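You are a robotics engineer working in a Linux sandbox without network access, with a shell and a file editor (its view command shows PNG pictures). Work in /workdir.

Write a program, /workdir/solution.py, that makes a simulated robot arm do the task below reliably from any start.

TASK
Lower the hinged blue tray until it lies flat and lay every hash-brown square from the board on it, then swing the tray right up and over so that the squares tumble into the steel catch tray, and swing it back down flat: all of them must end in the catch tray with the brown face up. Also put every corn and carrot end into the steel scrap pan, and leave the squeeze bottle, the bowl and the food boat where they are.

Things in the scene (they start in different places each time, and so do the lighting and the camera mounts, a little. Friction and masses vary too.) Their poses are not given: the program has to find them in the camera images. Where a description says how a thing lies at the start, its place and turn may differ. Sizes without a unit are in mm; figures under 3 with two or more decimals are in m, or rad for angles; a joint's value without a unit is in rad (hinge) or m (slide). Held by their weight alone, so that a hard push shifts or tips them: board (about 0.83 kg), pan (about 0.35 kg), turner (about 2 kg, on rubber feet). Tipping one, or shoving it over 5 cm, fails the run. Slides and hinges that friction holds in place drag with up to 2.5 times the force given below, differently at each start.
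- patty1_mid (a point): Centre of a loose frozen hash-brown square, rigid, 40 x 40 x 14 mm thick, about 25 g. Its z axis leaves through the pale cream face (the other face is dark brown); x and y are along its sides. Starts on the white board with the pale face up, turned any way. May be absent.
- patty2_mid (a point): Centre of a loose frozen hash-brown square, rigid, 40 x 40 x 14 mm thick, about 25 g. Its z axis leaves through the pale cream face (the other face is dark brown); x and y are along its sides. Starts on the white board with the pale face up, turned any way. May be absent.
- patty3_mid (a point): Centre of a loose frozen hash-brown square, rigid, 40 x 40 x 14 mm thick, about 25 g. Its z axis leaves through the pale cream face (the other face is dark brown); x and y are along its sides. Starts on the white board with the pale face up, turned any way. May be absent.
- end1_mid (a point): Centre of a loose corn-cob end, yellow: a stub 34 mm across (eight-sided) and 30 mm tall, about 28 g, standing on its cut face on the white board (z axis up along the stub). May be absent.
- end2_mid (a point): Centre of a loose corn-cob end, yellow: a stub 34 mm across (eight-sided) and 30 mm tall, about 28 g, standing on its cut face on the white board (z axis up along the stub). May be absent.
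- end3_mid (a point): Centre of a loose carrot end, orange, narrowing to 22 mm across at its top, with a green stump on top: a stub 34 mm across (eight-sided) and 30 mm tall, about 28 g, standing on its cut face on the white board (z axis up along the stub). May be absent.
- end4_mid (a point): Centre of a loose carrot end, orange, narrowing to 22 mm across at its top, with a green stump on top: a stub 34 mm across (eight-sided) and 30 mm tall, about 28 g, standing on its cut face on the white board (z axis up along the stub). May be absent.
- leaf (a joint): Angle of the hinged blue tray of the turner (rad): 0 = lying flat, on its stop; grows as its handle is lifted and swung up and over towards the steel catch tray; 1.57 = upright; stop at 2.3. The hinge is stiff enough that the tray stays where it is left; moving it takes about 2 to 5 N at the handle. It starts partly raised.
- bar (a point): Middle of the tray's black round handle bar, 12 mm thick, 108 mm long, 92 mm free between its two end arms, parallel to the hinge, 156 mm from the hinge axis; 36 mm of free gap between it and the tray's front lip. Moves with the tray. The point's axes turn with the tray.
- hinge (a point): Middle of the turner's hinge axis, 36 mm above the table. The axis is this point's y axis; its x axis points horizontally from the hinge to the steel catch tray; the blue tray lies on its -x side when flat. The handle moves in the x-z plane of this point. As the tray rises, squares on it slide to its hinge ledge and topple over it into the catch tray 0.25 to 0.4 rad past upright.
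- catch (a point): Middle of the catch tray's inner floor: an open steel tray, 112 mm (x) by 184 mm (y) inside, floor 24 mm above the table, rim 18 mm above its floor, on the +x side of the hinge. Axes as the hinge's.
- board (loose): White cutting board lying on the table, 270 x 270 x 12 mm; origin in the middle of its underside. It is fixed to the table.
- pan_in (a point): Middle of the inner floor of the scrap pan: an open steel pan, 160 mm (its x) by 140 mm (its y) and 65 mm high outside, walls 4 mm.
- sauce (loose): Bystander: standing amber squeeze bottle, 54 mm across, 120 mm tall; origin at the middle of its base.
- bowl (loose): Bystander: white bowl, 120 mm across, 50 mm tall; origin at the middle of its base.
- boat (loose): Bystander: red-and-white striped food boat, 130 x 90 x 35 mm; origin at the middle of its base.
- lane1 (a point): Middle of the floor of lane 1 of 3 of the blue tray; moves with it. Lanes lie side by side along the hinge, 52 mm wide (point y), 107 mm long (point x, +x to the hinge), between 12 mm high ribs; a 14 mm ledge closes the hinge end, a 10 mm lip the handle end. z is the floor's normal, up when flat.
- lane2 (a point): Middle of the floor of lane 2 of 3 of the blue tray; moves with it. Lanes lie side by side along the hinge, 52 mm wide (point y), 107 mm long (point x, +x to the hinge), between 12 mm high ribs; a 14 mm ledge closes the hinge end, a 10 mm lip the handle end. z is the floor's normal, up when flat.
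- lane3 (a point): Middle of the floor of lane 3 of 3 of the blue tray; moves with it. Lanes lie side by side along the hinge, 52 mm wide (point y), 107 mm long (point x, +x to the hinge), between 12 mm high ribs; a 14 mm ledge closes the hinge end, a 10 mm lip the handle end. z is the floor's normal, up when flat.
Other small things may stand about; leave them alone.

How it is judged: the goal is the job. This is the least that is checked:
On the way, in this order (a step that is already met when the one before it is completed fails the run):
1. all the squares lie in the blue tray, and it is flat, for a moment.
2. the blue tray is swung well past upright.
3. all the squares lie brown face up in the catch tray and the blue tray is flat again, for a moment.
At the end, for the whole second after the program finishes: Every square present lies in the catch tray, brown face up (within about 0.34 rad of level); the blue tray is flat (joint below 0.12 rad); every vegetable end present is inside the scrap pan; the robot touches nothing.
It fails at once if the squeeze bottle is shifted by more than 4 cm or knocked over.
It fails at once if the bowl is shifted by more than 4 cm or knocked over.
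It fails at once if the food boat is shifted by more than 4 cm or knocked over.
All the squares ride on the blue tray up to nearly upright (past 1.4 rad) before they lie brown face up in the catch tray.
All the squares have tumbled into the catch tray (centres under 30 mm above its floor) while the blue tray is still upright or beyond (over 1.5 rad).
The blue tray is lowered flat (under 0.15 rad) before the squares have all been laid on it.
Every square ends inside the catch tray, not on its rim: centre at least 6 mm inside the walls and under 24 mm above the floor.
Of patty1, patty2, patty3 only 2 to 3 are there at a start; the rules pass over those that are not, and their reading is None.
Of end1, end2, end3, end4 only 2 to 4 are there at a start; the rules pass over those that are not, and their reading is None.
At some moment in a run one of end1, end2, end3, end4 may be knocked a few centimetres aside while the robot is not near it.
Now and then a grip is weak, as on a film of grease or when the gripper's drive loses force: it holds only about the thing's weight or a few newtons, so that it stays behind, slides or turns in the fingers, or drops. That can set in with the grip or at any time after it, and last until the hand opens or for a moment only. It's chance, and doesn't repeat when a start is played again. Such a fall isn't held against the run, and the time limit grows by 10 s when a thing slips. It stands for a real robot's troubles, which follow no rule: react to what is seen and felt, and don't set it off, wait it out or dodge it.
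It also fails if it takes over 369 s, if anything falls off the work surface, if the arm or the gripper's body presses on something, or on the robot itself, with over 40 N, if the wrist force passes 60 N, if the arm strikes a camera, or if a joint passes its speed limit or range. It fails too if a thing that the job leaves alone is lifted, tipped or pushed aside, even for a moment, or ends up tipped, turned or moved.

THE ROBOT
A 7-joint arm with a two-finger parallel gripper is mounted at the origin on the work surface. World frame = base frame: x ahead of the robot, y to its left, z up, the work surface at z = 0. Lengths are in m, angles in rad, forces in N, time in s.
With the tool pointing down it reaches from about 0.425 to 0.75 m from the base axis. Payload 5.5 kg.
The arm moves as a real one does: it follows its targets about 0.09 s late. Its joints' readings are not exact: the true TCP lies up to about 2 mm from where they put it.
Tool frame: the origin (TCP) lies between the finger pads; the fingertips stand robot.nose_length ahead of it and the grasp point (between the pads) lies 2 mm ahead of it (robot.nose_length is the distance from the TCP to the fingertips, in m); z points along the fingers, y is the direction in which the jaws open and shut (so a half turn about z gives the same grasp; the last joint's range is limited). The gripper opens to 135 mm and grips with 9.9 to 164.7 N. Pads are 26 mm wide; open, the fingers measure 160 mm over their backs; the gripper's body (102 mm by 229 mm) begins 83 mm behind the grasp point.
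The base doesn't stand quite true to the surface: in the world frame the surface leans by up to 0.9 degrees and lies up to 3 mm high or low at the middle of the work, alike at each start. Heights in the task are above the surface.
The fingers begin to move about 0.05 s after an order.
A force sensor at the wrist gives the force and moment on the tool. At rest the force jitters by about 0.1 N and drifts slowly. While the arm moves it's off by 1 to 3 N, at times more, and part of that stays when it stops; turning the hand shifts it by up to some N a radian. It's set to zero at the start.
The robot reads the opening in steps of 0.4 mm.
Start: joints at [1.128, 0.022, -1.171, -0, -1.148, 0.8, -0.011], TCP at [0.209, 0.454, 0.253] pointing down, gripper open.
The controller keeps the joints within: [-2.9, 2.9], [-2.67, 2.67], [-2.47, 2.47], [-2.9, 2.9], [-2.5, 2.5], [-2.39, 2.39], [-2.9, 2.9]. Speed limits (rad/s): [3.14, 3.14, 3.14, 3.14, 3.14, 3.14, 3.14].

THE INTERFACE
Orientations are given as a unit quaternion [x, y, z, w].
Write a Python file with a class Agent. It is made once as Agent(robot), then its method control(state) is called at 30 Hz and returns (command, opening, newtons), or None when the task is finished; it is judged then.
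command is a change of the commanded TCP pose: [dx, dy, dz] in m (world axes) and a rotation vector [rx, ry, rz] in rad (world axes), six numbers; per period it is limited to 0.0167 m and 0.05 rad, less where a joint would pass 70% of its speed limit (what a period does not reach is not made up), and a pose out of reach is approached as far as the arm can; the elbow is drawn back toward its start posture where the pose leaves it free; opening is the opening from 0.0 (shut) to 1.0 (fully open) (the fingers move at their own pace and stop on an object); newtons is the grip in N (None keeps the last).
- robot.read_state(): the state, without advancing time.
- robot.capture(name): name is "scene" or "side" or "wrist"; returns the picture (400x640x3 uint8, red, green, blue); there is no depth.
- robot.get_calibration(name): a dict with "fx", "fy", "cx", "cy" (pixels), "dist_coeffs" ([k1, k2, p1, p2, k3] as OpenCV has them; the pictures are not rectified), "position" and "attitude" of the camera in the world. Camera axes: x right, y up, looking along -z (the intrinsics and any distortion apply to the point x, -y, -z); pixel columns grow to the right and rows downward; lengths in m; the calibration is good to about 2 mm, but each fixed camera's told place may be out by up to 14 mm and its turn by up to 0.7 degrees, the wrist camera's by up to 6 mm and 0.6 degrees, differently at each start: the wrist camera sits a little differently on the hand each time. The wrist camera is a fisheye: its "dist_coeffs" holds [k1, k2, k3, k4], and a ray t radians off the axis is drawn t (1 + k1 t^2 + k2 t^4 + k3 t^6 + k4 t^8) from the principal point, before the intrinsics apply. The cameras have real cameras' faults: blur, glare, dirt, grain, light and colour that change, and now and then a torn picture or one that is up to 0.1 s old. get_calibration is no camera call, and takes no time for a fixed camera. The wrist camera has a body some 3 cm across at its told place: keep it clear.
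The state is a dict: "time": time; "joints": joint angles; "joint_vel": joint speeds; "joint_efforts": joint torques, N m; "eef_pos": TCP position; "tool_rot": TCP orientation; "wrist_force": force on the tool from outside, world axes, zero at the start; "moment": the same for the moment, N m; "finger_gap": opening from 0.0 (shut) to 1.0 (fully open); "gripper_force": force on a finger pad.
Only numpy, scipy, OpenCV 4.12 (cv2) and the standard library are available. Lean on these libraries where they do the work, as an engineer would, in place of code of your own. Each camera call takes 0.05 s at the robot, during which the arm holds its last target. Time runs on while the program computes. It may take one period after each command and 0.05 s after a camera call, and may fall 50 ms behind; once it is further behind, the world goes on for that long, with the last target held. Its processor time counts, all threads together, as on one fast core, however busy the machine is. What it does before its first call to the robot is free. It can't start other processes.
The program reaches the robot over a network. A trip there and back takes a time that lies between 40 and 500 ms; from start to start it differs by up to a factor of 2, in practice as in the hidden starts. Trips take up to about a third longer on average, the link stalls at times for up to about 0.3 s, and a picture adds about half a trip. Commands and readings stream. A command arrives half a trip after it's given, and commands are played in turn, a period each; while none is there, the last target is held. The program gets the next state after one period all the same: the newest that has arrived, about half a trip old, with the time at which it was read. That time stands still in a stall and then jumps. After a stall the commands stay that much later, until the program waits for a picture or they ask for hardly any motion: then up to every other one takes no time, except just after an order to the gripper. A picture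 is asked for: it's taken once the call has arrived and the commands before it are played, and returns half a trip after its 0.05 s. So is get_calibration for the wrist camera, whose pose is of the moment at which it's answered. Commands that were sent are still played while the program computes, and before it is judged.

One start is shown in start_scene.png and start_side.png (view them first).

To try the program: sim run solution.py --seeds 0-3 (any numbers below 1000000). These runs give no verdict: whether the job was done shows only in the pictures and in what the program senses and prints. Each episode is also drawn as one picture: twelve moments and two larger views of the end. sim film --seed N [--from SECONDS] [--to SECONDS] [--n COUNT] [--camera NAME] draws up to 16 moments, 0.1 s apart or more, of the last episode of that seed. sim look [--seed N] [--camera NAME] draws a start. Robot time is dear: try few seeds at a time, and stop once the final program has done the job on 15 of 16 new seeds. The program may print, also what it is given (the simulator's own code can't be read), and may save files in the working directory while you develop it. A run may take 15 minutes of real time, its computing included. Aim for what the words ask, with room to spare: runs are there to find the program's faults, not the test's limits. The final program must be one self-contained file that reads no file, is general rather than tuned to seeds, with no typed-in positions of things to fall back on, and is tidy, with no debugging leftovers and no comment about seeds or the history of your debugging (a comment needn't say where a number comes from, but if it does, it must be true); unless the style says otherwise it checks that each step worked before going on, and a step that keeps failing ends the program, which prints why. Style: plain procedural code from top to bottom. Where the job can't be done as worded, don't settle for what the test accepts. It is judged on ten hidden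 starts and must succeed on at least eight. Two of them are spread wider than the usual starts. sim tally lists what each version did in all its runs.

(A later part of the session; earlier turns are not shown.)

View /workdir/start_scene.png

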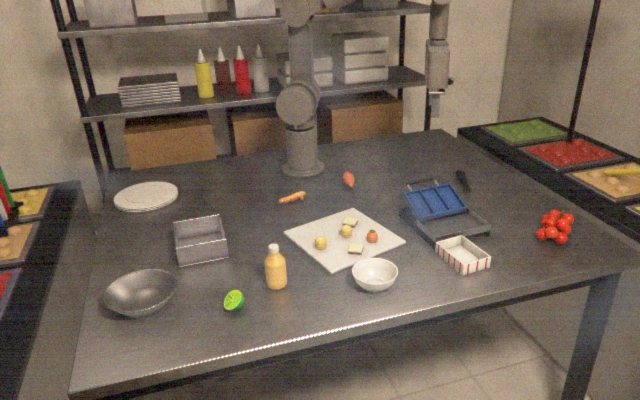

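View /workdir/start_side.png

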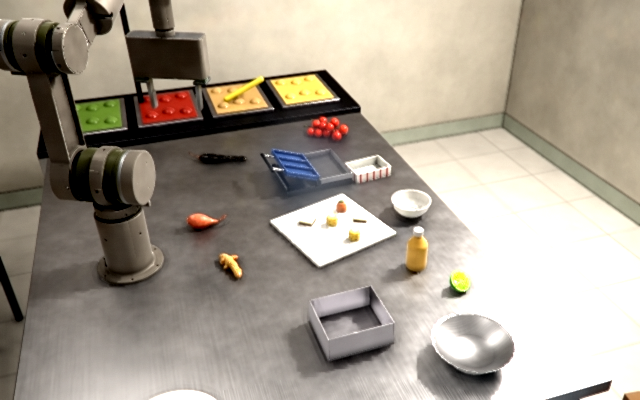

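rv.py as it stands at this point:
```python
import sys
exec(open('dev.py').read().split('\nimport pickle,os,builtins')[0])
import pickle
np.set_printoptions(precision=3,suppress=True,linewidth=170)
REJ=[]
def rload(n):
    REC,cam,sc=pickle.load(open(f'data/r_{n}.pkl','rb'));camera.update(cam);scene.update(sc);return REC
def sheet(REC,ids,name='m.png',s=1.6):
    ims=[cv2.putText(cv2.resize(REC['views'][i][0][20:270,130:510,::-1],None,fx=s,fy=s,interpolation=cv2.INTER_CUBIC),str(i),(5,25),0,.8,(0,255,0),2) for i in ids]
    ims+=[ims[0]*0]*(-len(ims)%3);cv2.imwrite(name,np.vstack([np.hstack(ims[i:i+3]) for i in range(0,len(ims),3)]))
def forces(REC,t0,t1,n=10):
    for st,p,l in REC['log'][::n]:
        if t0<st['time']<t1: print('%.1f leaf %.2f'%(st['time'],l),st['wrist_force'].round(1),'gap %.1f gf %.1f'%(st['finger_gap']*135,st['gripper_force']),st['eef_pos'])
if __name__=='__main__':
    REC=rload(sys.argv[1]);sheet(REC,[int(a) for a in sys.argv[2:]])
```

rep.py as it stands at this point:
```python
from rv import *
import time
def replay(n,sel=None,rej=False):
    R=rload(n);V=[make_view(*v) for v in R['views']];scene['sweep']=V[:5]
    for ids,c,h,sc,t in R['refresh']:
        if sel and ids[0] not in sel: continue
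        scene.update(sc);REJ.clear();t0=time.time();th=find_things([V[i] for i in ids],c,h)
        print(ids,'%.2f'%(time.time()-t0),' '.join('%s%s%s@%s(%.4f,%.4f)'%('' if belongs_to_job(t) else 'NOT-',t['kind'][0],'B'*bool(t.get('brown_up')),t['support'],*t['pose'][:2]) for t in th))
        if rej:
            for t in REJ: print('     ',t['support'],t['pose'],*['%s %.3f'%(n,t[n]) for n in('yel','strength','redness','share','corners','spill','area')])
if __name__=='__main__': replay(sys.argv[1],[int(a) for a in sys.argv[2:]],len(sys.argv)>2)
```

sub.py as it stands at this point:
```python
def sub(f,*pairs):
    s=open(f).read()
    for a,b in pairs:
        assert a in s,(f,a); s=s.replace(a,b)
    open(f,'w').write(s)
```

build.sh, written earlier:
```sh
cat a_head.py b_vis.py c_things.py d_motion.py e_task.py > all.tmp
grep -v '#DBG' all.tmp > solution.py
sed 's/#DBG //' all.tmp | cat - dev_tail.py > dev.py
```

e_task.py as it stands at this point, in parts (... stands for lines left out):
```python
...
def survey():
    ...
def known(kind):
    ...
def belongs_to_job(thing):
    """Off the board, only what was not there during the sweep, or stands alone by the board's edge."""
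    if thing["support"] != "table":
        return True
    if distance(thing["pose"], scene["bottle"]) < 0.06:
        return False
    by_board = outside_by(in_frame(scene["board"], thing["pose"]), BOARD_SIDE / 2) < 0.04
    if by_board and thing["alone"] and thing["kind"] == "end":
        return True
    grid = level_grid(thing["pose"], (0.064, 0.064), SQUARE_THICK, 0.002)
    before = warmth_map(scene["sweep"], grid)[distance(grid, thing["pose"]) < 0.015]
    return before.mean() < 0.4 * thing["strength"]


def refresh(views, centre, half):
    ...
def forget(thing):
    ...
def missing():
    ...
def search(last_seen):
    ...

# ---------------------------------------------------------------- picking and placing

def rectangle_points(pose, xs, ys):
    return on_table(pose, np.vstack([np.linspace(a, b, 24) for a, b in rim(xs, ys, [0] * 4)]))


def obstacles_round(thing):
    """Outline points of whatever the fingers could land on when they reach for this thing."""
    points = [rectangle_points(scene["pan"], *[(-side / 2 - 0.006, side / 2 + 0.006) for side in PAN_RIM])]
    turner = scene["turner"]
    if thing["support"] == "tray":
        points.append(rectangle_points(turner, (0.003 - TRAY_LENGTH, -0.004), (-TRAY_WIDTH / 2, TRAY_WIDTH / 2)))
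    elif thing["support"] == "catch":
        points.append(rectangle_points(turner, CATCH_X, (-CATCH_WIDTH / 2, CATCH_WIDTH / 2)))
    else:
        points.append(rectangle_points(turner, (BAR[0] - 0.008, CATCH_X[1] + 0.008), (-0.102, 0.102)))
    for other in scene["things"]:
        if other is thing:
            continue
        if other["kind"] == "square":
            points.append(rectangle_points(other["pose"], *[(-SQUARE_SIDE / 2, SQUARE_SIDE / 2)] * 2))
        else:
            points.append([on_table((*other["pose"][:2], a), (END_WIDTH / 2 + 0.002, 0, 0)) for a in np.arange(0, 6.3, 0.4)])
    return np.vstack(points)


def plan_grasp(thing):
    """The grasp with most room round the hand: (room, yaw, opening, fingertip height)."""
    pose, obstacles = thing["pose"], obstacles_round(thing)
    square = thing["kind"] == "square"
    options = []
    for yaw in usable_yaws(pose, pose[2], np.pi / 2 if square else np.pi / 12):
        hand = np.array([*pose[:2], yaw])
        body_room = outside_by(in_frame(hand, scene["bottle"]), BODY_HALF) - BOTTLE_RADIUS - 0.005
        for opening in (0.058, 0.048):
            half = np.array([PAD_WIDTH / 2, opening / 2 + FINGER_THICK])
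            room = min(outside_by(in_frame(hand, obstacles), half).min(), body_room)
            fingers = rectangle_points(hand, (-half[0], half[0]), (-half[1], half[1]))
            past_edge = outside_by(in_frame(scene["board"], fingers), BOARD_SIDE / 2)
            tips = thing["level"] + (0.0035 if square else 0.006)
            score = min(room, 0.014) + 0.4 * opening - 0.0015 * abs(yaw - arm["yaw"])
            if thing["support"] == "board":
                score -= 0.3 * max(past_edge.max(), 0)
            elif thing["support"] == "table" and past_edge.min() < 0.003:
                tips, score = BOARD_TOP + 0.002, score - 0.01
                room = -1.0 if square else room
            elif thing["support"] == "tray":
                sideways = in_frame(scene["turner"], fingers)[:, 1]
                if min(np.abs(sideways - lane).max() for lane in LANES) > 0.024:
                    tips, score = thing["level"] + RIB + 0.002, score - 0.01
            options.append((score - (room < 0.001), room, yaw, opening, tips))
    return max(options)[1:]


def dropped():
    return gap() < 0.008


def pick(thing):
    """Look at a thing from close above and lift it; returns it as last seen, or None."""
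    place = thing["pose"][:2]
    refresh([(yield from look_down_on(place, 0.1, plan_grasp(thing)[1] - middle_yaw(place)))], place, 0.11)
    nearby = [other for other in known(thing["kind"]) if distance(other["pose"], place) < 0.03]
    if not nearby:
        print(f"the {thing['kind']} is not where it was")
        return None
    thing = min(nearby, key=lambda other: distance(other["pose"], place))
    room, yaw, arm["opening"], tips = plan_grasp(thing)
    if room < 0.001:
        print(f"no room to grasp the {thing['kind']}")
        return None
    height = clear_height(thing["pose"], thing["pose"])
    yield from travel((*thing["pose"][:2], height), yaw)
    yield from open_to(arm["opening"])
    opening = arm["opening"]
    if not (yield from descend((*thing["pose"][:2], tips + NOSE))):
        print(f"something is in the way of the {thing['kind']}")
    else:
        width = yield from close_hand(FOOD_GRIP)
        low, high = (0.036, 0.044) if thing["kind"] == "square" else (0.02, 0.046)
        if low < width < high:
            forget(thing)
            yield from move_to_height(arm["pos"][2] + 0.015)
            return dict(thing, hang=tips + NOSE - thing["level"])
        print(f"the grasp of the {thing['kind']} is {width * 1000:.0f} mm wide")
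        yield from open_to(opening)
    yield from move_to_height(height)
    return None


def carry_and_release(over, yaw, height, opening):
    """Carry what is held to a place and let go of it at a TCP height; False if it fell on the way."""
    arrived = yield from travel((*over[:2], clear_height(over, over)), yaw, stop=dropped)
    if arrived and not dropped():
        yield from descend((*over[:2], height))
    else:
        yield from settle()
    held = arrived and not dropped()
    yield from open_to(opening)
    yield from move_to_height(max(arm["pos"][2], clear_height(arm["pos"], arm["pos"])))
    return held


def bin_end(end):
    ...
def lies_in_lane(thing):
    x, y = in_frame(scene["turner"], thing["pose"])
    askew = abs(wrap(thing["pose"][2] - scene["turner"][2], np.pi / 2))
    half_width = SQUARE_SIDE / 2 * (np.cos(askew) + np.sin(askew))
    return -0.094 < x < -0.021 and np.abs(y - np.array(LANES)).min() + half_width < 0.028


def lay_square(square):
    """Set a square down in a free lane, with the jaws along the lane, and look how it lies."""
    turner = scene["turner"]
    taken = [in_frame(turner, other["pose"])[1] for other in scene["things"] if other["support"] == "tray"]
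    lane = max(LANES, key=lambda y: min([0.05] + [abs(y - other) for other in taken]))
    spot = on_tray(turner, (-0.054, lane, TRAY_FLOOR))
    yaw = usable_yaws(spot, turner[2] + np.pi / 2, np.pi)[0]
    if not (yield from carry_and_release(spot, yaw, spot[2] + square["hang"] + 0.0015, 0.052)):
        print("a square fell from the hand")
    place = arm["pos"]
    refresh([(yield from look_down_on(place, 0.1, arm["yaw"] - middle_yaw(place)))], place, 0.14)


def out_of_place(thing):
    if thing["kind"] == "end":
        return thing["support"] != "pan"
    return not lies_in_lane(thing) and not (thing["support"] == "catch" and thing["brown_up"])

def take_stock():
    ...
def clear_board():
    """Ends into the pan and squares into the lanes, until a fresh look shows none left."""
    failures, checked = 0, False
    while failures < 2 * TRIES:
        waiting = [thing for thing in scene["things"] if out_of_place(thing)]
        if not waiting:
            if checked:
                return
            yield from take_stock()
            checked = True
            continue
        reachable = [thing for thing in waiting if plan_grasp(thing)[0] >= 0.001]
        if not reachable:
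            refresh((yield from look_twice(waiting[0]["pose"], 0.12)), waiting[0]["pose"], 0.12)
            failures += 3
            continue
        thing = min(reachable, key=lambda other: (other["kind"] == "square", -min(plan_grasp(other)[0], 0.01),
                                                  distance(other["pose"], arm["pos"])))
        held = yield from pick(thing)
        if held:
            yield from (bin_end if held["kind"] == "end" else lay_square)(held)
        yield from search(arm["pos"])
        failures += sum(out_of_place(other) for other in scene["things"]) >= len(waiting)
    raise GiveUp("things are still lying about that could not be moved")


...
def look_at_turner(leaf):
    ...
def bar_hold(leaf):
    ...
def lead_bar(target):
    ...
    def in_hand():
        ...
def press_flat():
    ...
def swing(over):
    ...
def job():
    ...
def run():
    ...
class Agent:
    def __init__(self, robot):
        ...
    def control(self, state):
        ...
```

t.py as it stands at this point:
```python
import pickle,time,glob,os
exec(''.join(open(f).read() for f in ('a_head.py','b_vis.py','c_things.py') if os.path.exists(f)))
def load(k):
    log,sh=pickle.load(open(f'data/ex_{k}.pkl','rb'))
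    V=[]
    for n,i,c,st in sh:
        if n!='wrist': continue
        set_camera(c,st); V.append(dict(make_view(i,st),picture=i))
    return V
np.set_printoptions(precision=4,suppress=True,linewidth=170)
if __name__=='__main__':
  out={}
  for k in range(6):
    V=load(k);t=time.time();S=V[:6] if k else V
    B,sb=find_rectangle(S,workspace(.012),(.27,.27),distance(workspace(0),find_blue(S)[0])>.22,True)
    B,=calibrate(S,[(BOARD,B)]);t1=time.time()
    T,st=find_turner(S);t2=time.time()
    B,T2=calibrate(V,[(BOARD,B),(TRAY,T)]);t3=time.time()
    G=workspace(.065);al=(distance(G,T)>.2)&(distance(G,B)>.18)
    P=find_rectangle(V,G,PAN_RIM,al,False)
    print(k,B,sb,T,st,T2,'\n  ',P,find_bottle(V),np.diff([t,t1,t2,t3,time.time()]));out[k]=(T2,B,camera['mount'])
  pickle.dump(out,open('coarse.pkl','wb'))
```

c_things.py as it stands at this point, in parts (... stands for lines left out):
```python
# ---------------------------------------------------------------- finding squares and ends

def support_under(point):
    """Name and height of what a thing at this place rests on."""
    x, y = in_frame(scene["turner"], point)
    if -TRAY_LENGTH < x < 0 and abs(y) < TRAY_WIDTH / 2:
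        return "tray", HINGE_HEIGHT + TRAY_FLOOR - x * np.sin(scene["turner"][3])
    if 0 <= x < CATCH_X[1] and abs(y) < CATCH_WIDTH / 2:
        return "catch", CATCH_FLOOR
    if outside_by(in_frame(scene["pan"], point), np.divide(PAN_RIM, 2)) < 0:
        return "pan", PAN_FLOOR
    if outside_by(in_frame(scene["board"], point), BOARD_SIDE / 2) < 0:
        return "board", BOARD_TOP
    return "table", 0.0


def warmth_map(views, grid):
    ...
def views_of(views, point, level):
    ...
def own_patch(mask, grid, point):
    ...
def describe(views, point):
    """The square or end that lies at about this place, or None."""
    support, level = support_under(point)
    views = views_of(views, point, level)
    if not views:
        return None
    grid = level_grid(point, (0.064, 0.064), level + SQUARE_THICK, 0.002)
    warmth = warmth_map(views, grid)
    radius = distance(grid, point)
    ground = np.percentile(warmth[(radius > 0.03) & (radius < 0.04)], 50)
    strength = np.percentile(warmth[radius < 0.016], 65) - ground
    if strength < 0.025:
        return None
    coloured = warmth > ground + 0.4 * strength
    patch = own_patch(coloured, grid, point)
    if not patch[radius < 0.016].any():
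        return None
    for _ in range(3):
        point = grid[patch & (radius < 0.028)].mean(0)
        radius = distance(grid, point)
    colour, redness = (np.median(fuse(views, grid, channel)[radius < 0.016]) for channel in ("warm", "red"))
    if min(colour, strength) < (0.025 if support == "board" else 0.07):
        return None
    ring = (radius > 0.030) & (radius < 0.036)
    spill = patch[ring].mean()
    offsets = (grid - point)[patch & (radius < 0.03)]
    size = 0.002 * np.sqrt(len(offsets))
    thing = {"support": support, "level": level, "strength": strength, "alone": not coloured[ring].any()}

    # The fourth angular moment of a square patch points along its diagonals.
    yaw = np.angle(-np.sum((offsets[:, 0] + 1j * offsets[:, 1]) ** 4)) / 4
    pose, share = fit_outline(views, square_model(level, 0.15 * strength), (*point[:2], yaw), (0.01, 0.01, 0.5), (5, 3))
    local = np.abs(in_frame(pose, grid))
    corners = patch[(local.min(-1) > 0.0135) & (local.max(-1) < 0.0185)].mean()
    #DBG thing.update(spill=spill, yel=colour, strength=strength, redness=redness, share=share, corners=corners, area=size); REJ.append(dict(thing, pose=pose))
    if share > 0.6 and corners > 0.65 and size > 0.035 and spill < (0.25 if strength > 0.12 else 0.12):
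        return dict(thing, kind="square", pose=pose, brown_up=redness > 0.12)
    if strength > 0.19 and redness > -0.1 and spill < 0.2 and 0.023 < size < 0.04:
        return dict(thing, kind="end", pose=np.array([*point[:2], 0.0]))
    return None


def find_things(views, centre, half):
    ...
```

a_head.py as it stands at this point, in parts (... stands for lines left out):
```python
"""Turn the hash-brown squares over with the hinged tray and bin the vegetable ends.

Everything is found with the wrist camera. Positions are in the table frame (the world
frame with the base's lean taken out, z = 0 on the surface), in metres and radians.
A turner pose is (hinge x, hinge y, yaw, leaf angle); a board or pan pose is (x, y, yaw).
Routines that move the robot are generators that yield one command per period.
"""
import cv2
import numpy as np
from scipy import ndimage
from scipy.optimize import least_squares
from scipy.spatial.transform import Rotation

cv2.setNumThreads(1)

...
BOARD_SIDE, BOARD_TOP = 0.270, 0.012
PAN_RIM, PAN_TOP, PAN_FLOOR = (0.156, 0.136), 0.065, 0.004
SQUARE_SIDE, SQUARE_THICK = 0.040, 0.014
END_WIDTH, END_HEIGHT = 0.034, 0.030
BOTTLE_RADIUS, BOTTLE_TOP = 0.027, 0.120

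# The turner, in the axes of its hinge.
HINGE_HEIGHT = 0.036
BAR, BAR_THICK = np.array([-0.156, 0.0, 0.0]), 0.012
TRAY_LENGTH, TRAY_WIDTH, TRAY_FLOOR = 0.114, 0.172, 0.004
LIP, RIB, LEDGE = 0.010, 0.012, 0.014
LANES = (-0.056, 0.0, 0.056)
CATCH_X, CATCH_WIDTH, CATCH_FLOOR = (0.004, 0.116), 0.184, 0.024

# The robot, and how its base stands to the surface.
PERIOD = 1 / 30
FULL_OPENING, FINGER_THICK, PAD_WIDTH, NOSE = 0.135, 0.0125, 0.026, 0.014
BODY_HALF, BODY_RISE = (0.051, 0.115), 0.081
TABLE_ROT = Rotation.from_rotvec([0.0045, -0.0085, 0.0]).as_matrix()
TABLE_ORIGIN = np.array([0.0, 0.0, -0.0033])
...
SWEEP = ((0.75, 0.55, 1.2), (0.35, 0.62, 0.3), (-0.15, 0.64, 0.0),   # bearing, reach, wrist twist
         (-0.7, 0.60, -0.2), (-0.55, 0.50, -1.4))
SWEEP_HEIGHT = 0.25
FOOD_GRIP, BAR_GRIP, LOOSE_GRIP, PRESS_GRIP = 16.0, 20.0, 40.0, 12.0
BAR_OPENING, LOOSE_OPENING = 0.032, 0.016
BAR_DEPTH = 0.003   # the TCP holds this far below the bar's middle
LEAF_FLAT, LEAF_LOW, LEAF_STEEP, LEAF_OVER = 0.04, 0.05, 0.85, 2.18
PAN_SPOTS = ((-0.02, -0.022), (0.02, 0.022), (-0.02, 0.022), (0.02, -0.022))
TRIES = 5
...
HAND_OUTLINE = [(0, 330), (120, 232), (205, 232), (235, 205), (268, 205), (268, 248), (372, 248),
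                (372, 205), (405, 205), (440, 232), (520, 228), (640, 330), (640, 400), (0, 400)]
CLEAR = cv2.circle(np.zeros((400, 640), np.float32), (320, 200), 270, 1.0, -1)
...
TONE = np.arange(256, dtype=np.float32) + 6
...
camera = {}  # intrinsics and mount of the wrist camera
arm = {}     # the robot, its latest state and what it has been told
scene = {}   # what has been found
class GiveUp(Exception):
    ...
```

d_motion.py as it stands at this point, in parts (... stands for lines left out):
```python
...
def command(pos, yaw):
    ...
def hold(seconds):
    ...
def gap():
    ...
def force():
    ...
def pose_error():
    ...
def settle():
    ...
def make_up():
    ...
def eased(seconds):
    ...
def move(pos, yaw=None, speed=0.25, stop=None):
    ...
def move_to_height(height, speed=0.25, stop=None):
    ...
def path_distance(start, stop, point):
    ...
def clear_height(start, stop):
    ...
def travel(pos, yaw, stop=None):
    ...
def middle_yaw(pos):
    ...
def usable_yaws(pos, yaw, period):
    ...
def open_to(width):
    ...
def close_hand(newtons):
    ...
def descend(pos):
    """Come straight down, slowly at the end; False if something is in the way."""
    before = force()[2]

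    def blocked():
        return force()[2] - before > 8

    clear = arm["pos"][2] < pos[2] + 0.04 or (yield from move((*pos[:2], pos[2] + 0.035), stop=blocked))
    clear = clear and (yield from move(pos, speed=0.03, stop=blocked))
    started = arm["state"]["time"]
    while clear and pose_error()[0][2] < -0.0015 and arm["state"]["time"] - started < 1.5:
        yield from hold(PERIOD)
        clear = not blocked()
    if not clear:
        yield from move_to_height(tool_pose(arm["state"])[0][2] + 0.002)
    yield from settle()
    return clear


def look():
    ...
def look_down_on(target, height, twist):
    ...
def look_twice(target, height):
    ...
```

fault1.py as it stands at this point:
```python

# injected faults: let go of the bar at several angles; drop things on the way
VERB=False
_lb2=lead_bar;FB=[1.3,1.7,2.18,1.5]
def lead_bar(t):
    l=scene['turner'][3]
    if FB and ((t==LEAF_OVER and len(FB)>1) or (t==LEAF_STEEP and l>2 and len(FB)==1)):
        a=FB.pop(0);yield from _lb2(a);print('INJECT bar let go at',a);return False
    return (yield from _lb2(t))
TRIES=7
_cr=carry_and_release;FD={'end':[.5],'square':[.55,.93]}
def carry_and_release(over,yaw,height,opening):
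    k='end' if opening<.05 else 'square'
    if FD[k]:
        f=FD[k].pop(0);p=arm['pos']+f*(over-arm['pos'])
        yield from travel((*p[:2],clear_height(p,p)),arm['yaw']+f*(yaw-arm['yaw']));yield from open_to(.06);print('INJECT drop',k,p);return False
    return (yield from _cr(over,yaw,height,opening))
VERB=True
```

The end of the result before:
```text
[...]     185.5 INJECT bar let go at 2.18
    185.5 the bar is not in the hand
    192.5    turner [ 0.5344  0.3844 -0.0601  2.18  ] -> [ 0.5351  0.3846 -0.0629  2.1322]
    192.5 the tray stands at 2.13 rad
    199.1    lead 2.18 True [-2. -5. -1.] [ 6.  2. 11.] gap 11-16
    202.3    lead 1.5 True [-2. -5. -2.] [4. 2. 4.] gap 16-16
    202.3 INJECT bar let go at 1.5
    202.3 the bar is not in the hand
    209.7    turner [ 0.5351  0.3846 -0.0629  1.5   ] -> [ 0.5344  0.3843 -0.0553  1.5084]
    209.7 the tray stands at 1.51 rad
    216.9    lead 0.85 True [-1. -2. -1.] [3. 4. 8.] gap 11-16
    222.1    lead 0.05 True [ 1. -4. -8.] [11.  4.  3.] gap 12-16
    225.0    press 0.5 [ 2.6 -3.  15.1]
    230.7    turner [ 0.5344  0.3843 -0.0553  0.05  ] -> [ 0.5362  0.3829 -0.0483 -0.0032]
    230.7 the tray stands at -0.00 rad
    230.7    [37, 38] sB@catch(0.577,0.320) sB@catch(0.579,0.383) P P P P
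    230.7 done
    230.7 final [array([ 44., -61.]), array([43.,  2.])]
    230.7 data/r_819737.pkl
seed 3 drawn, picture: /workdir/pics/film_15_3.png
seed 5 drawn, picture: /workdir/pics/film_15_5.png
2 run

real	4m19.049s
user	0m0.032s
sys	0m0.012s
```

```bash
cd /workdir; python3 rv.py 828079 19 20 21 24 26 31; python3 rep.py 828079 21 26; python3 -c "
from rv import *
R=rload(828079);print(scene['board'],scene['things'][0],in_frame(scene['board'],scene['things'][0]['pose']),plan_grasp.__name__)"
```

View /workdir/m.png

```text
[21] 0.03 s@tray(0.4566,0.2657) s@table(0.4606,0.1080) e@board(0.5146,0.1104)
      tray [0.457 0.266 0.238] yel 0.194 strength 0.314 redness -0.022 share 1.000 corners 1.000 spill 0.000 area 0.040
      table [0.461 0.108 0.637] yel 0.199 strength 0.196 redness -0.022 share 1.000 corners 1.000 spill 0.000 area 0.044
      board [0.515 0.11  0.627] yel 0.197 strength 0.191 redness -0.022 share 0.000 corners 0.417 spill 0.000 area 0.039
      board [ 0.512  0.121 -0.043] yel 0.186 strength 0.027 redness -0.024 share 0.000 corners 1.000 spill 0.153 area 0.049
[26, 27] 0.01 s@table(0.4600,0.1099)
      table [0.46  0.11  0.628] yel 0.189 strength 0.200 redness -0.023 share 0.971 corners 1.000 spill 0.000 area 0.041
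[ 0.601 -0.017  1.364] {'support': 'table', 'level': 0.0, 'strength': np.float32(0.20128828), 'alone': True, 'spill': np.float64(0.0), 'yel': np.float32(0.192505), 'redness': np.float32(-0.02206155), 'share': np.float64(1.0), 'corners': np.float64(1.0), 'area': np.float64(0.04132795663954365), 'kind': 'square', 'pose': array([0.46 , 0.109, 0.619]), 'brown_up': np.False_} [0.094 0.164] plan_grasp
```

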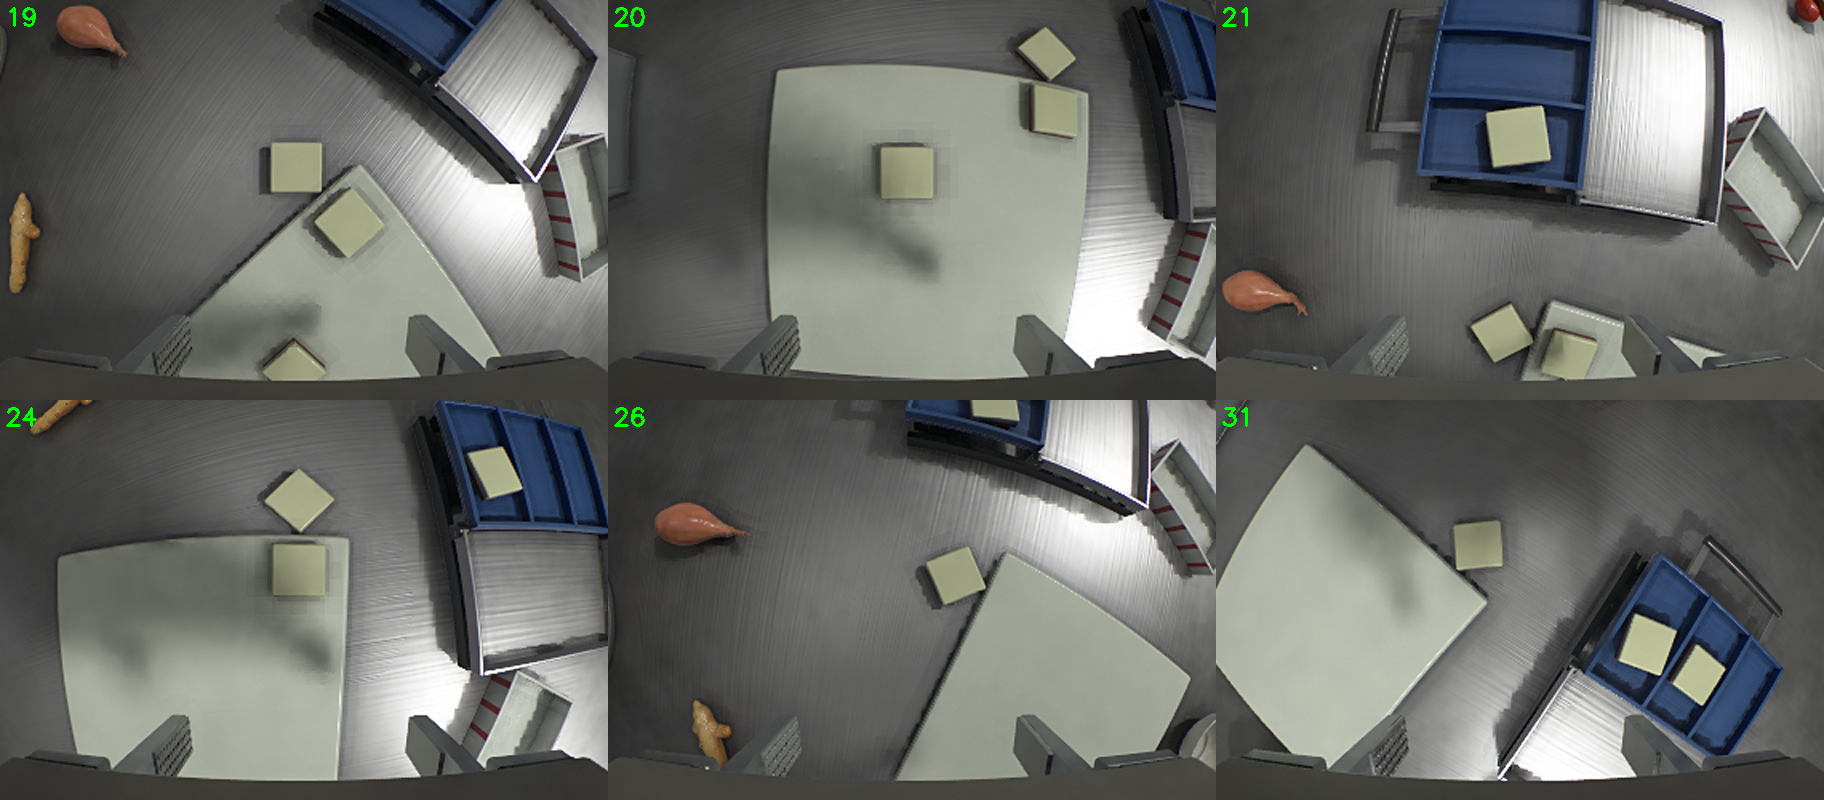

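```bash
cd /workdir; python3 - <<'E'
from sub import sub
s=open('e_task.py').read()
i=s.index('def plan_grasp');j=s.index('def dropped')
s=s[:i]+'''def fingertip_height(thing, fingers):
    """How low fingers with this footprint may go; None if that is too high to get hold of the thing."""
    level = thing["level"]
    if thing["support"] == "table" and past_board(fingers).min() < 0.003:
        sticks_up = thing["kind"] == "end" or past_board(outline_of(thing)).min() < -0.004
        return BOARD_TOP + 0.002 if sticks_up else None
    if thing["support"] == "tray":
        sideways = in_frame(scene["turner"], fingers)[:, 1]
        if min(np.abs(sideways - lane).max() for lane in LANES) > 0.024:
            return level + RIB + 0.002
    return level + (0.0035 if thing["kind"] == "square" else 0.006)


def plan_grasp(thing):
    """The grasp with most room round the hand; a square is taken off centre only if it must be."""
    pose, obstacles = thing["pose"], obstacles_round(thing)
    square = thing["kind"] == "square"
    yaws = usable_yaws(pose, pose[2], np.pi / 2 if square else np.pi / 12)
    grasps = []
    for yaw, aside, opening in itertools.product(yaws, (0.0, -0.013, 0.013) if square else (0.0,), (0.058, 0.048)):
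        hand = np.array([*on_table((*pose[:2], yaw), (aside, 0, 0))[:2], yaw])
        half = np.array([PAD_WIDTH / 2, opening / 2 + FINGER_THICK])
        fingers = rectangle_points(hand, (-half[0], half[0]), (-half[1], half[1]))
        tips = fingertip_height(thing, fingers)
        room = min(outside_by(in_frame(hand, obstacles), half).min(),
                   outside_by(in_frame(hand, scene["bottle"]), BODY_HALF) - BOTTLE_RADIUS - 0.005)
        possible = tips is not None and room > 0.0015
        score = min(room, 0.014) + 0.4 * opening - 0.0015 * abs(yaw - arm["yaw"]) - 3 * abs(aside)
        if thing["support"] == "board":
            score -= 0.3 * max(past_board(fingers).max(), 0)
        grasps.append({"hand": hand, "aside": aside, "opening": opening, "tips": tips, "room": room,
                       "possible": possible, "score": score - tips if possible else -1.0})
    return max(grasps, key=lambda grasp: grasp["score"])


'''+s[j:]
i=s.index('def obstacles_round');j=s.index('def fingertip_height')
s=s[:i]+'''def outline_of(thing):
    if thing["kind"] == "square":
        return rectangle_points(thing["pose"], *[(-SQUARE_SIDE / 2, SQUARE_SIDE / 2)] * 2)
    angles = np.arange(0, 2 * np.pi, 0.4)
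    return on_table(thing["pose"], (END_WIDTH / 2 + 0.002) * np.c_[np.cos(angles), np.sin(angles), 0 * angles])


def obstacles_round(thing):
    """Outline points of whatever the fingers could land on when they reach for this thing."""
    turner = scene["turner"]
    points = [outline_of(other) for other in scene["things"] if other is not thing]
    points.append(rectangle_points(scene["pan"], *[(-side / 2 - 0.006, side / 2 + 0.006) for side in PAN_RIM]))
    if thing["support"] == "tray":
        points.append(rectangle_points(turner, (0.003 - TRAY_LENGTH, -0.004), (-TRAY_WIDTH / 2, TRAY_WIDTH / 2)))
    elif thing["support"] == "catch":
        points.append(rectangle_points(turner, CATCH_X, (-CATCH_WIDTH / 2, CATCH_WIDTH / 2)))
    else:
        points.append(rectangle_points(turner, (-TRAY_LENGTH - 0.004, CATCH_X[1] + 0.008), (-0.102, 0.102)))
        points.append(rectangle_points(turner, (BAR[0] - BAR_THICK / 2, -TRAY_LENGTH), (-BAR_LENGTH / 2, BAR_LENGTH / 2)))
    return np.vstack(points)


'''+s[j:]
open('e_task.py','w').write(s)
sub('e_task.py',('plan_grasp(thing)[1] - middle','plan_grasp(thing)["hand"][2] - middle'),
('''    room, yaw, arm["opening"], tips = plan_grasp(thing)
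    if room < 0.001:''','''    grasp = plan_grasp(thing)
    if not grasp["possible"]:'''),
('''    height = clear_height(thing["pose"], thing["pose"])
    yield from travel((*thing["pose"][:2], height), yaw)
    yield from open_to(arm["opening"])
    opening = arm["opening"]
    if not (yield from descend((*thing["pose"][:2], tips + NOSE))):''','''    x, y, yaw = grasp["hand"]
    height = clear_height((x, y), (x, y))
    arm["opening"] = grasp["opening"]
    yield from travel((x, y, height), yaw)
    yield from open_to(grasp["opening"])
    if not (yield from descend((x, y, grasp["tips"] + NOSE))):'''),
('hang=tips + NOSE - thing["level"])','hang=grasp["tips"] + NOSE - thing["level"], aside=grasp["aside"])'),
('''mm wide")
        yield from open_to(opening)''','''mm wide")
        yield from open_to(grasp["opening"])'''),
('plan_grasp(thing)[0] >= 0.001','plan_grasp(thing)["possible"]'),('plan_grasp(other)[0]','plan_grasp(other)["room"]'),
('outside_by(in_frame(scene["board"], thing["pose"]), BOARD_SIDE / 2) < 0.04','past_board(thing["pose"]) < 0.04'),
('''def lay_square(square):
    """Set a square down in a free lane, with the jaws along the lane, and look how it lies."""
    turner = scene["turner"]
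    taken = [in_frame(turner, other["pose"])[1] for other in scene["things"] if other["support"] == "tray"]
    lane = max(LANES, key=lambda y: min([0.05] + [abs(y - other) for other in taken]))
    spot = on_tray(turner, (-0.054, lane, TRAY_FLOOR))
    yaw =''','''def lay_square(square):
    """Set a square down in a free lane, with the jaws along the lane, and look how it lies.

    One that is held off centre goes back to the board instead, to be taken afresh.
    """
    turner = scene["turner"]
    if square["aside"]:
        spots = on_table(scene["board"], level_grid((0, 0), (0.06, 0.06), BOARD_TOP, 0.03).reshape(-1, 3))
    else:
        spots = on_tray(turner, [(-0.054, lane, TRAY_FLOOR) for lane in LANES])
    others = [other["pose"] for other in scene["things"]] + [scene["bottle"]]
    spot = max(spots, key=lambda place: min(0.09, distance(others, place).min()))
    yaw ='''))
sub('c_things.py',('''    if outside_by(in_frame(scene["board"], point), BOARD_SIDE / 2) < 0:''','''    if past_board(point) < 0:'''),
('def support_under','''def past_board(points):
    """How far points lie beyond the board's edge; negative on the board."""
    return outside_by(in_frame(scene["board"], points), BOARD_SIDE / 2)


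def support_under'''),
('''    if strength > 0.19 and redness > -0.1 and spill < 0.2 and 0.023 < size < 0.04:''','''    if strength > 0.19 and redness > -0.1 and spill < 0.2 and 0.023 < size < (0.04 if colour > 0.27 else 0.036):'''))
sub('a_head.py',("BAR, BAR_THICK = np.array([-0.156, 0.0, 0.0]), 0.012","BAR, BAR_THICK, BAR_LENGTH = np.array([-0.156, 0.0, 0.0]), 0.012, 0.108"),("import cv2\n","import itertools\n\nimport cv2\n"))
sub('d_motion.py',('''in the way."""
    before = force()[2]''','''in the way."""
    yield from make_up()
    before = force()[2]'''))
E
sh build.sh; sed -i 's/^VERB=True/VERB=False/' dev_tail.py; sh build.sh
cat > fault2.py <<'E'

VERB=True
_cr=carry_and_release;FD={'end':[],'square':[.55,'rib']}
def carry_and_release(over,yaw,height,opening):
    k='end' if opening<.05 else 'square'
    if FD[k] and distance(over,scene['turner'])<.12:
        f=FD[k].pop(0)
        if f=='rib': p=on_table(scene['turner'],(-.055,.018,0));f=1
        else: p=arm['pos']+f*(over-arm['pos'])
        yield from travel((*p[:2],clear_height(p,p)),arm['yaw']+f*(yaw-arm['yaw']));yield from open_to(.06);print('INJECT drop',k,p);return False
    return (yield from _cr(over,yaw,height,opening))
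E
cat dev.py fault2.py > devf.py; (sim run devf.py --seeds 3 2>&1 | cut -c1-200 | sed 's/e@pan([^)]*)/P/g') ; sim run dev.py --seeds 10-13 | grep -v lead
```

```text
seed 3: ran (176.46 s, 0.72 s of it while the program computed)
  peaks (forces smoothed over 0.04 s; joint_speed as a share of its limit): {'wrist_N': 23.72, 'joint_speed': 0.59}
  printed:
    27.3    [5, 6, 7] e@board(0.646,-0.078) e@board(0.616,0.054) s@board(0.484,-0.081) s@board(0.517,0.099) s@board(0.557,-0.027)
    27.3 found {'square': 3, 'end': 2}
    34.4    lead 0.05 True [-5. -6.  2.] [3. 6. 4.] gap 12-12
    40.0    press -6.2 [-4.6 -5.5 15.1]
    45.9    turner [0.5032 0.3203 0.0056 0.05  ] -> [ 0.5033  0.3199  0.0085 -0.0155]
    45.9 the tray stands at -0.02 rad
    48.5    [12] e@board(0.622,-0.008) e@board(0.615,0.053) s@board(0.557,-0.027) s@board(0.517,0.099) e@board(0.646,-0.078) s@board(0.484,-0.081)
    61.9    [13] e@board(0.622,-0.003) s@board(0.557,-0.025) s@board(0.517,0.099) s@board(0.484,-0.081) P
    61.9 the end is not where it was
    64.5    [14] e@board(0.623,-0.006) s@board(0.517,0.100) s@board(0.556,-0.027) s@board(0.484,-0.081) P
    77.3    [15] s@board(0.483,-0.080) s@board(0.557,-0.026) s@board(0.517,0.100) P P
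    84.6 INJECT drop square [0.4648 0.1089 0.0416]
    84.6 a square fell from the hand
    86.1    [16] s@table(0.458,0.106) s@board(0.518,0.099) s@board(0.557,-0.026) P P
    86.1    lanes []
    88.2    [17] s@board(0.556,-0.026) s@board(0.518,0.099) s@table(0.457,0.108) P P
    95.7 INJECT drop square [0.4481 0.3374 0.    ]
    95.7 a square fell from the hand
    97.2    [18] s@tray(0.449,0.323) s@board(0.518,0.099) s@table(0.457,0.108) P P
    97.2    lanes [array([-54.5,   3.8])]
    99.8    [19] s@table(0.458,0.106) s@board(0.518,0.099) s@tray(0.449,0.323) P P
    111.5    [20] s@tray(0.451,0.265) s@tray(0.449,0.323) s@board(0.518,0.099) P P
    111.5    lanes [array([-52.5, -54.7]), array([-54.6,   3.9])]
    114.3    [21] s@board(0.518,0.099) s@tray(0.451,0.265) s@tray(0.449,0.323) P P
    126.5    [22] s@tray(0.451,0.263) s@tray(0.449,0.323) s@tray(0.449,0.378) P P
    126.5    lanes [array([-52.4, -56.2]), array([-54.5,   3.7]), array([-54.2,  58.4])]
    132.6    [23, 24] P P s@tray(0.451,0.263) s@tray(0.449,0.323) s@tray(0.449,0.378)
    137.7    [25, 26] P P s@tray(0.451,0.263) s@tray(0.449,0.323) s@tray(0.449,0.378)
    147.5    lead 0.85 True [-10.  -2.  -9.] [5. 3. 6.] gap 12-12
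    153.0    lead 2.18 True [-14.  -3.  -1.] [ 0.  2. 15.] gap 11-16
    158.1    lead 0.85 True [-0. -4. -2.] [7. 4. 6.] gap 16-16
    163.2    lead 0.05 True [-6. -6. -7.] [11.  4.  4.] gap 12-16
    168.6    press -5.6 [-9.  -1.1 15.5]
    174.5    turner [0.5033 0.3199 0.0085 0.05  ] -> [ 0.5033  0.3201  0.0087 -0.0164]
    174.5 the tray stands at -0.02 rad
    174.5    [27, 28] sB@catch(0.547,0.265) sB@catch(0.547,0.324) sB@catch(0.547,0.377) P P
    174.5 done
    174.5 final [array([ 43., -56.]), array([44.,  3.]), array([44., 56.])]
    174.5 data/r_828079.pkl
seed 3 drawn, picture: /workdir/pics/film_16_3.png
1 run
seed 10: ran (138.59 s, 0.85 s of it while the program computed)
  peaks (forces smoothed over 0.04 s; joint_speed as a share of its limit): {'wrist_N': 22.61, 'joint_speed': 0.53}
  printed:
    26.2 found {'square': 3, 'end': 3}
    38.0    press -3.7 [-4.1 -5.7 15.2]
    43.5    turner [ 0.4529  0.3046 -0.0403  0.05  ] -> [ 0.4533  0.3038 -0.0376  0.0053]
    43.5 the tray stands at 0.01 rad
    52.4 an end fell from the hand
    81.5 the end is not where it was
    136.7 giving up: things are still lying about that could not be moved
    136.7 final [array([-53., -55.]), array([-53.,   1.]), array([-54.,  58.])]
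    136.7 data/r_812897.pkl
seed 11: ran (139.52 s, 0.65 s of it while the program computed)
  peaks (forces smoothed over 0.04 s; joint_speed as a share of its limit): {'wrist_N': 25.14, 'joint_speed': 0.53}
  printed:
    26.9 found {'square': 2, 'end': 2}
    37.3    press -0.3 [-8.5 -4.2 16.2]
    43.1    turner [0.5654 0.2126 0.002  0.05  ] -> [ 0.5655  0.2119  0.0021 -0.0081]
    43.1 the tray stands at -0.01 rad
    57.4 the end is not where it was
    131.8    press 6.4 [-5.9 -4.5 15.2]
    137.5    turner [0.5655 0.2119 0.0021 0.05  ] -> [ 0.5656  0.2109  0.0077 -0.0077]
    137.5 the tray stands at -0.01 rad
    137.5 done
    137.5 final [array([46., 56.]), array([ 47., -56.])]
    137.5 data/r_802791.pkl
seed 12: ran (206.34 s, 0.92 s of it while the program computed)
  peaks (forces smoothed over 0.04 s; joint_speed as a share of its limit): {'wrist_N': 24.25, 'joint_speed': 0.52}
  printed:
    25.7 found {'square': 3, 'end': 3}
    36.9    press -5.4 [-7.8 -3.7 15.1]
    42.2    turner [0.5344 0.3137 0.0092 0.05  ] -> [ 0.5347  0.3129  0.0109 -0.0115]
    42.2 the tray stands at -0.01 rad
    56.4 the end is not where it was
    116.7 one end is nowhere to be seen; going on without it
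    141.4 a square fell from the hand
    199.1    press -6.8 [-11.9  -0.7  15.9]
    204.5    turner [0.5347 0.3129 0.0109 0.05  ] -> [ 0.5345  0.3124  0.0147 -0.011 ]
    204.5 the tray stands at -0.01 rad
    204.5 giving up: one end is not accounted for
    204.5 final [array([ 43., -54.]), array([42., 56.]), array([43.,  2.])]
    204.5 data/r_813889.pkl
seed 13: ran (187.03 s, 0.86 s of it while the program computed)
  peaks (forces smoothed over 0.04 s; joint_speed as a share of its limit): {'wrist_N': 24.65, 'joint_speed': 0.57}
  printed:
    26.8 found {'square': 3, 'end': 4}
    38.2    press -4.5 [-0.6 -5.3 15. ]
    44.4    turner [0.547  0.3517 0.0734 0.05  ] -> [ 0.5471  0.3507  0.0781 -0.0223]
    44.4 the tray stands at -0.02 rad
    179.1    press -7.3 [-11.4   0.6  15.2]
    184.9    turner [0.5471 0.3507 0.0781 0.05  ] -> [ 0.5455  0.3497  0.0803 -0.0212]
    184.9 the tray stands at -0.02 rad
    184.9 done
    184.9 final [array([ 43., -55.]), array([43.,  0.]), array([43., 54.])]
    184.9 data/r_830717.pkl
seed 10 drawn, picture: /workdir/pics/film_20_10.png
seed 11 drawn, picture: /workdir/pics/film_20_11.png
seed 12 drawn, picture: /workdir/pics/film_20_12.png
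seed 13 drawn, picture: /workdir/pics/film_20_13.png
4 run
```

```bash
cd /workdir; for n in 812897 813889; do python3 rep.py $n | sed 's/@board//g'; python3 -c "
from rv import *
R=rload($n);print({k:v for k,v in scene.items() if k!='things'})"; done
```

View /workdir/pics/film_20_10.png

View /workdir/pics/film_20_12.png

```text
[5, 6, 7] 0.20 e(0.6101,-0.1614) e(0.4241,-0.1221) e(0.4035,-0.1839) s(0.5534,-0.0670) s(0.5316,-0.1368) s(0.5480,-0.2347)
[12] 0.04 e(0.4248,-0.1226) e(0.4058,-0.1850) s(0.5494,-0.2350)
[13, 14] 0.17 e(0.4242,-0.1227) NOT-e@table(0.2611,-0.1274) e(0.4053,-0.1846) s(0.5327,-0.1369) s(0.5545,-0.0673) s(0.5487,-0.2351)
[15] 0.04 e(0.4235,-0.1227) e(0.4049,-0.1851) s(0.5485,-0.2352)
[16] 0.03 e(0.4056,-0.1826) s(0.5330,-0.1359)
[17] 0.08 e@table(0.6925,-0.1822) s(0.5315,-0.1363) s(0.5475,-0.2340) s(0.5531,-0.0666)
[18] 0.03 s(0.5315,-0.1361) s(0.5476,-0.2338)
[19] 0.03 s@tray(0.3985,0.2510)
[20] 0.03 s(0.5529,-0.0673) s(0.5310,-0.1369)
[21] 0.05 s@tray(0.3983,0.2502) s@tray(0.4011,0.3623)
[22] 0.01 s(0.5315,-0.1360)
[23] 0.05 s@tray(0.3984,0.2507) s@tray(0.4000,0.3070) s@tray(0.4011,0.3635)
[24, 25] 0.08 e@table(0.6919,-0.1834)
[26, 27] 0.09 e@table(0.6924,-0.1836)
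[28, 29] 0.11 e@table(0.6928,-0.1838)
{'board': array([ 0.518, -0.14 ,  1.357]), 'turner': array([ 0.453,  0.304, -0.038,  0.005]), 'pan': array([ 0.424, -0.438,  0.052]), 'bottle': array([ 0.708, -0.258,  0.   ]), 'count': {'square': 3, 'end': 3}}
[5, 6, 7] 0.14 e(0.6066,-0.1185) s(0.5015,-0.1629) s(0.6884,-0.1447) s(0.6192,-0.2913) e(0.6109,-0.2348) e(0.5360,-0.2445)
[12] 0.03 e(0.6072,-0.1188) s(0.5018,-0.1634) e(0.6110,-0.2361) s(0.6891,-0.1450)
[13] 0.04 e(0.6124,-0.2329) s(0.5016,-0.1623) s(0.6197,-0.2912)
[14, 15] 0.18 e@pan(0.4348,-0.4065) e(0.6119,-0.2318) s(0.5017,-0.1629) s(0.6197,-0.2913) s(0.6889,-0.1447)
[16, 17] 0.10 e@pan(0.4346,-0.4059) e(0.6123,-0.2332) s(0.5022,-0.1625) s(0.6893,-0.1434) s(0.6201,-0.2915) e@pan(0.4327,-0.4445)
[18] 0.04 e(0.6106,-0.2337) s(0.6194,-0.2913) s(0.5016,-0.1627) s(0.6888,-0.1448)
[19] 0.02 s(0.6204,-0.2918) s(0.5021,-0.1624)
[20] 0.02 s@tray(0.4819,0.2587)
[21, 22] 0.03 s@tray(0.4821,0.2586)
[23, 24] 0.06 s@tray(0.4819,0.2583) s(0.6894,-0.1459)
[25, 26] 0.05 s@tray(0.4818,0.2573)
[27, 28] 0.10 s(0.6891,-0.1448) s(0.5021,-0.1634)
[29, 30] 0.08 e@pan(0.4344,-0.4059) e@pan(0.4277,-0.4553) s(0.5021,-0.1634)
[31, 32] 0.05 e@pan(0.4336,-0.4074) e@pan(0.4284,-0.4520)
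[33] 0.01 s(0.5017,-0.1628)
[34] 0.03 s@tray(0.4809,0.3693) s@tray(0.4819,0.2578)
[35] 0.02 s(0.6896,-0.1452)
[36] 0.02 s(0.6890,-0.1443)
[37] 0.02 s(0.6885,-0.1445)
[38] 0.05 s@tray(0.4807,0.3694) s@tray(0.4819,0.2573) s@tray(0.4816,0.3145)
[39, 40] 0.04 e@pan(0.4330,-0.4079) e@pan(0.4283,-0.4517)
[41, 42] 0.01 
[43, 44] 0.09 sB@catch(0.5780,0.2588) sB@catch(0.5759,0.3695) sB@catch(0.5775,0.3146)
{'board': array([ 0.584, -0.162,  1.112]), 'turner': array([ 0.534,  0.312,  0.015, -0.011]), 'pan': array([ 0.412, -0.43 ,  3.089]), 'bottle': array([ 0.74 , -0.298,  0.   ]), 'count': {'square': 3, 'end': 2}, 'lost': 'end'}
```

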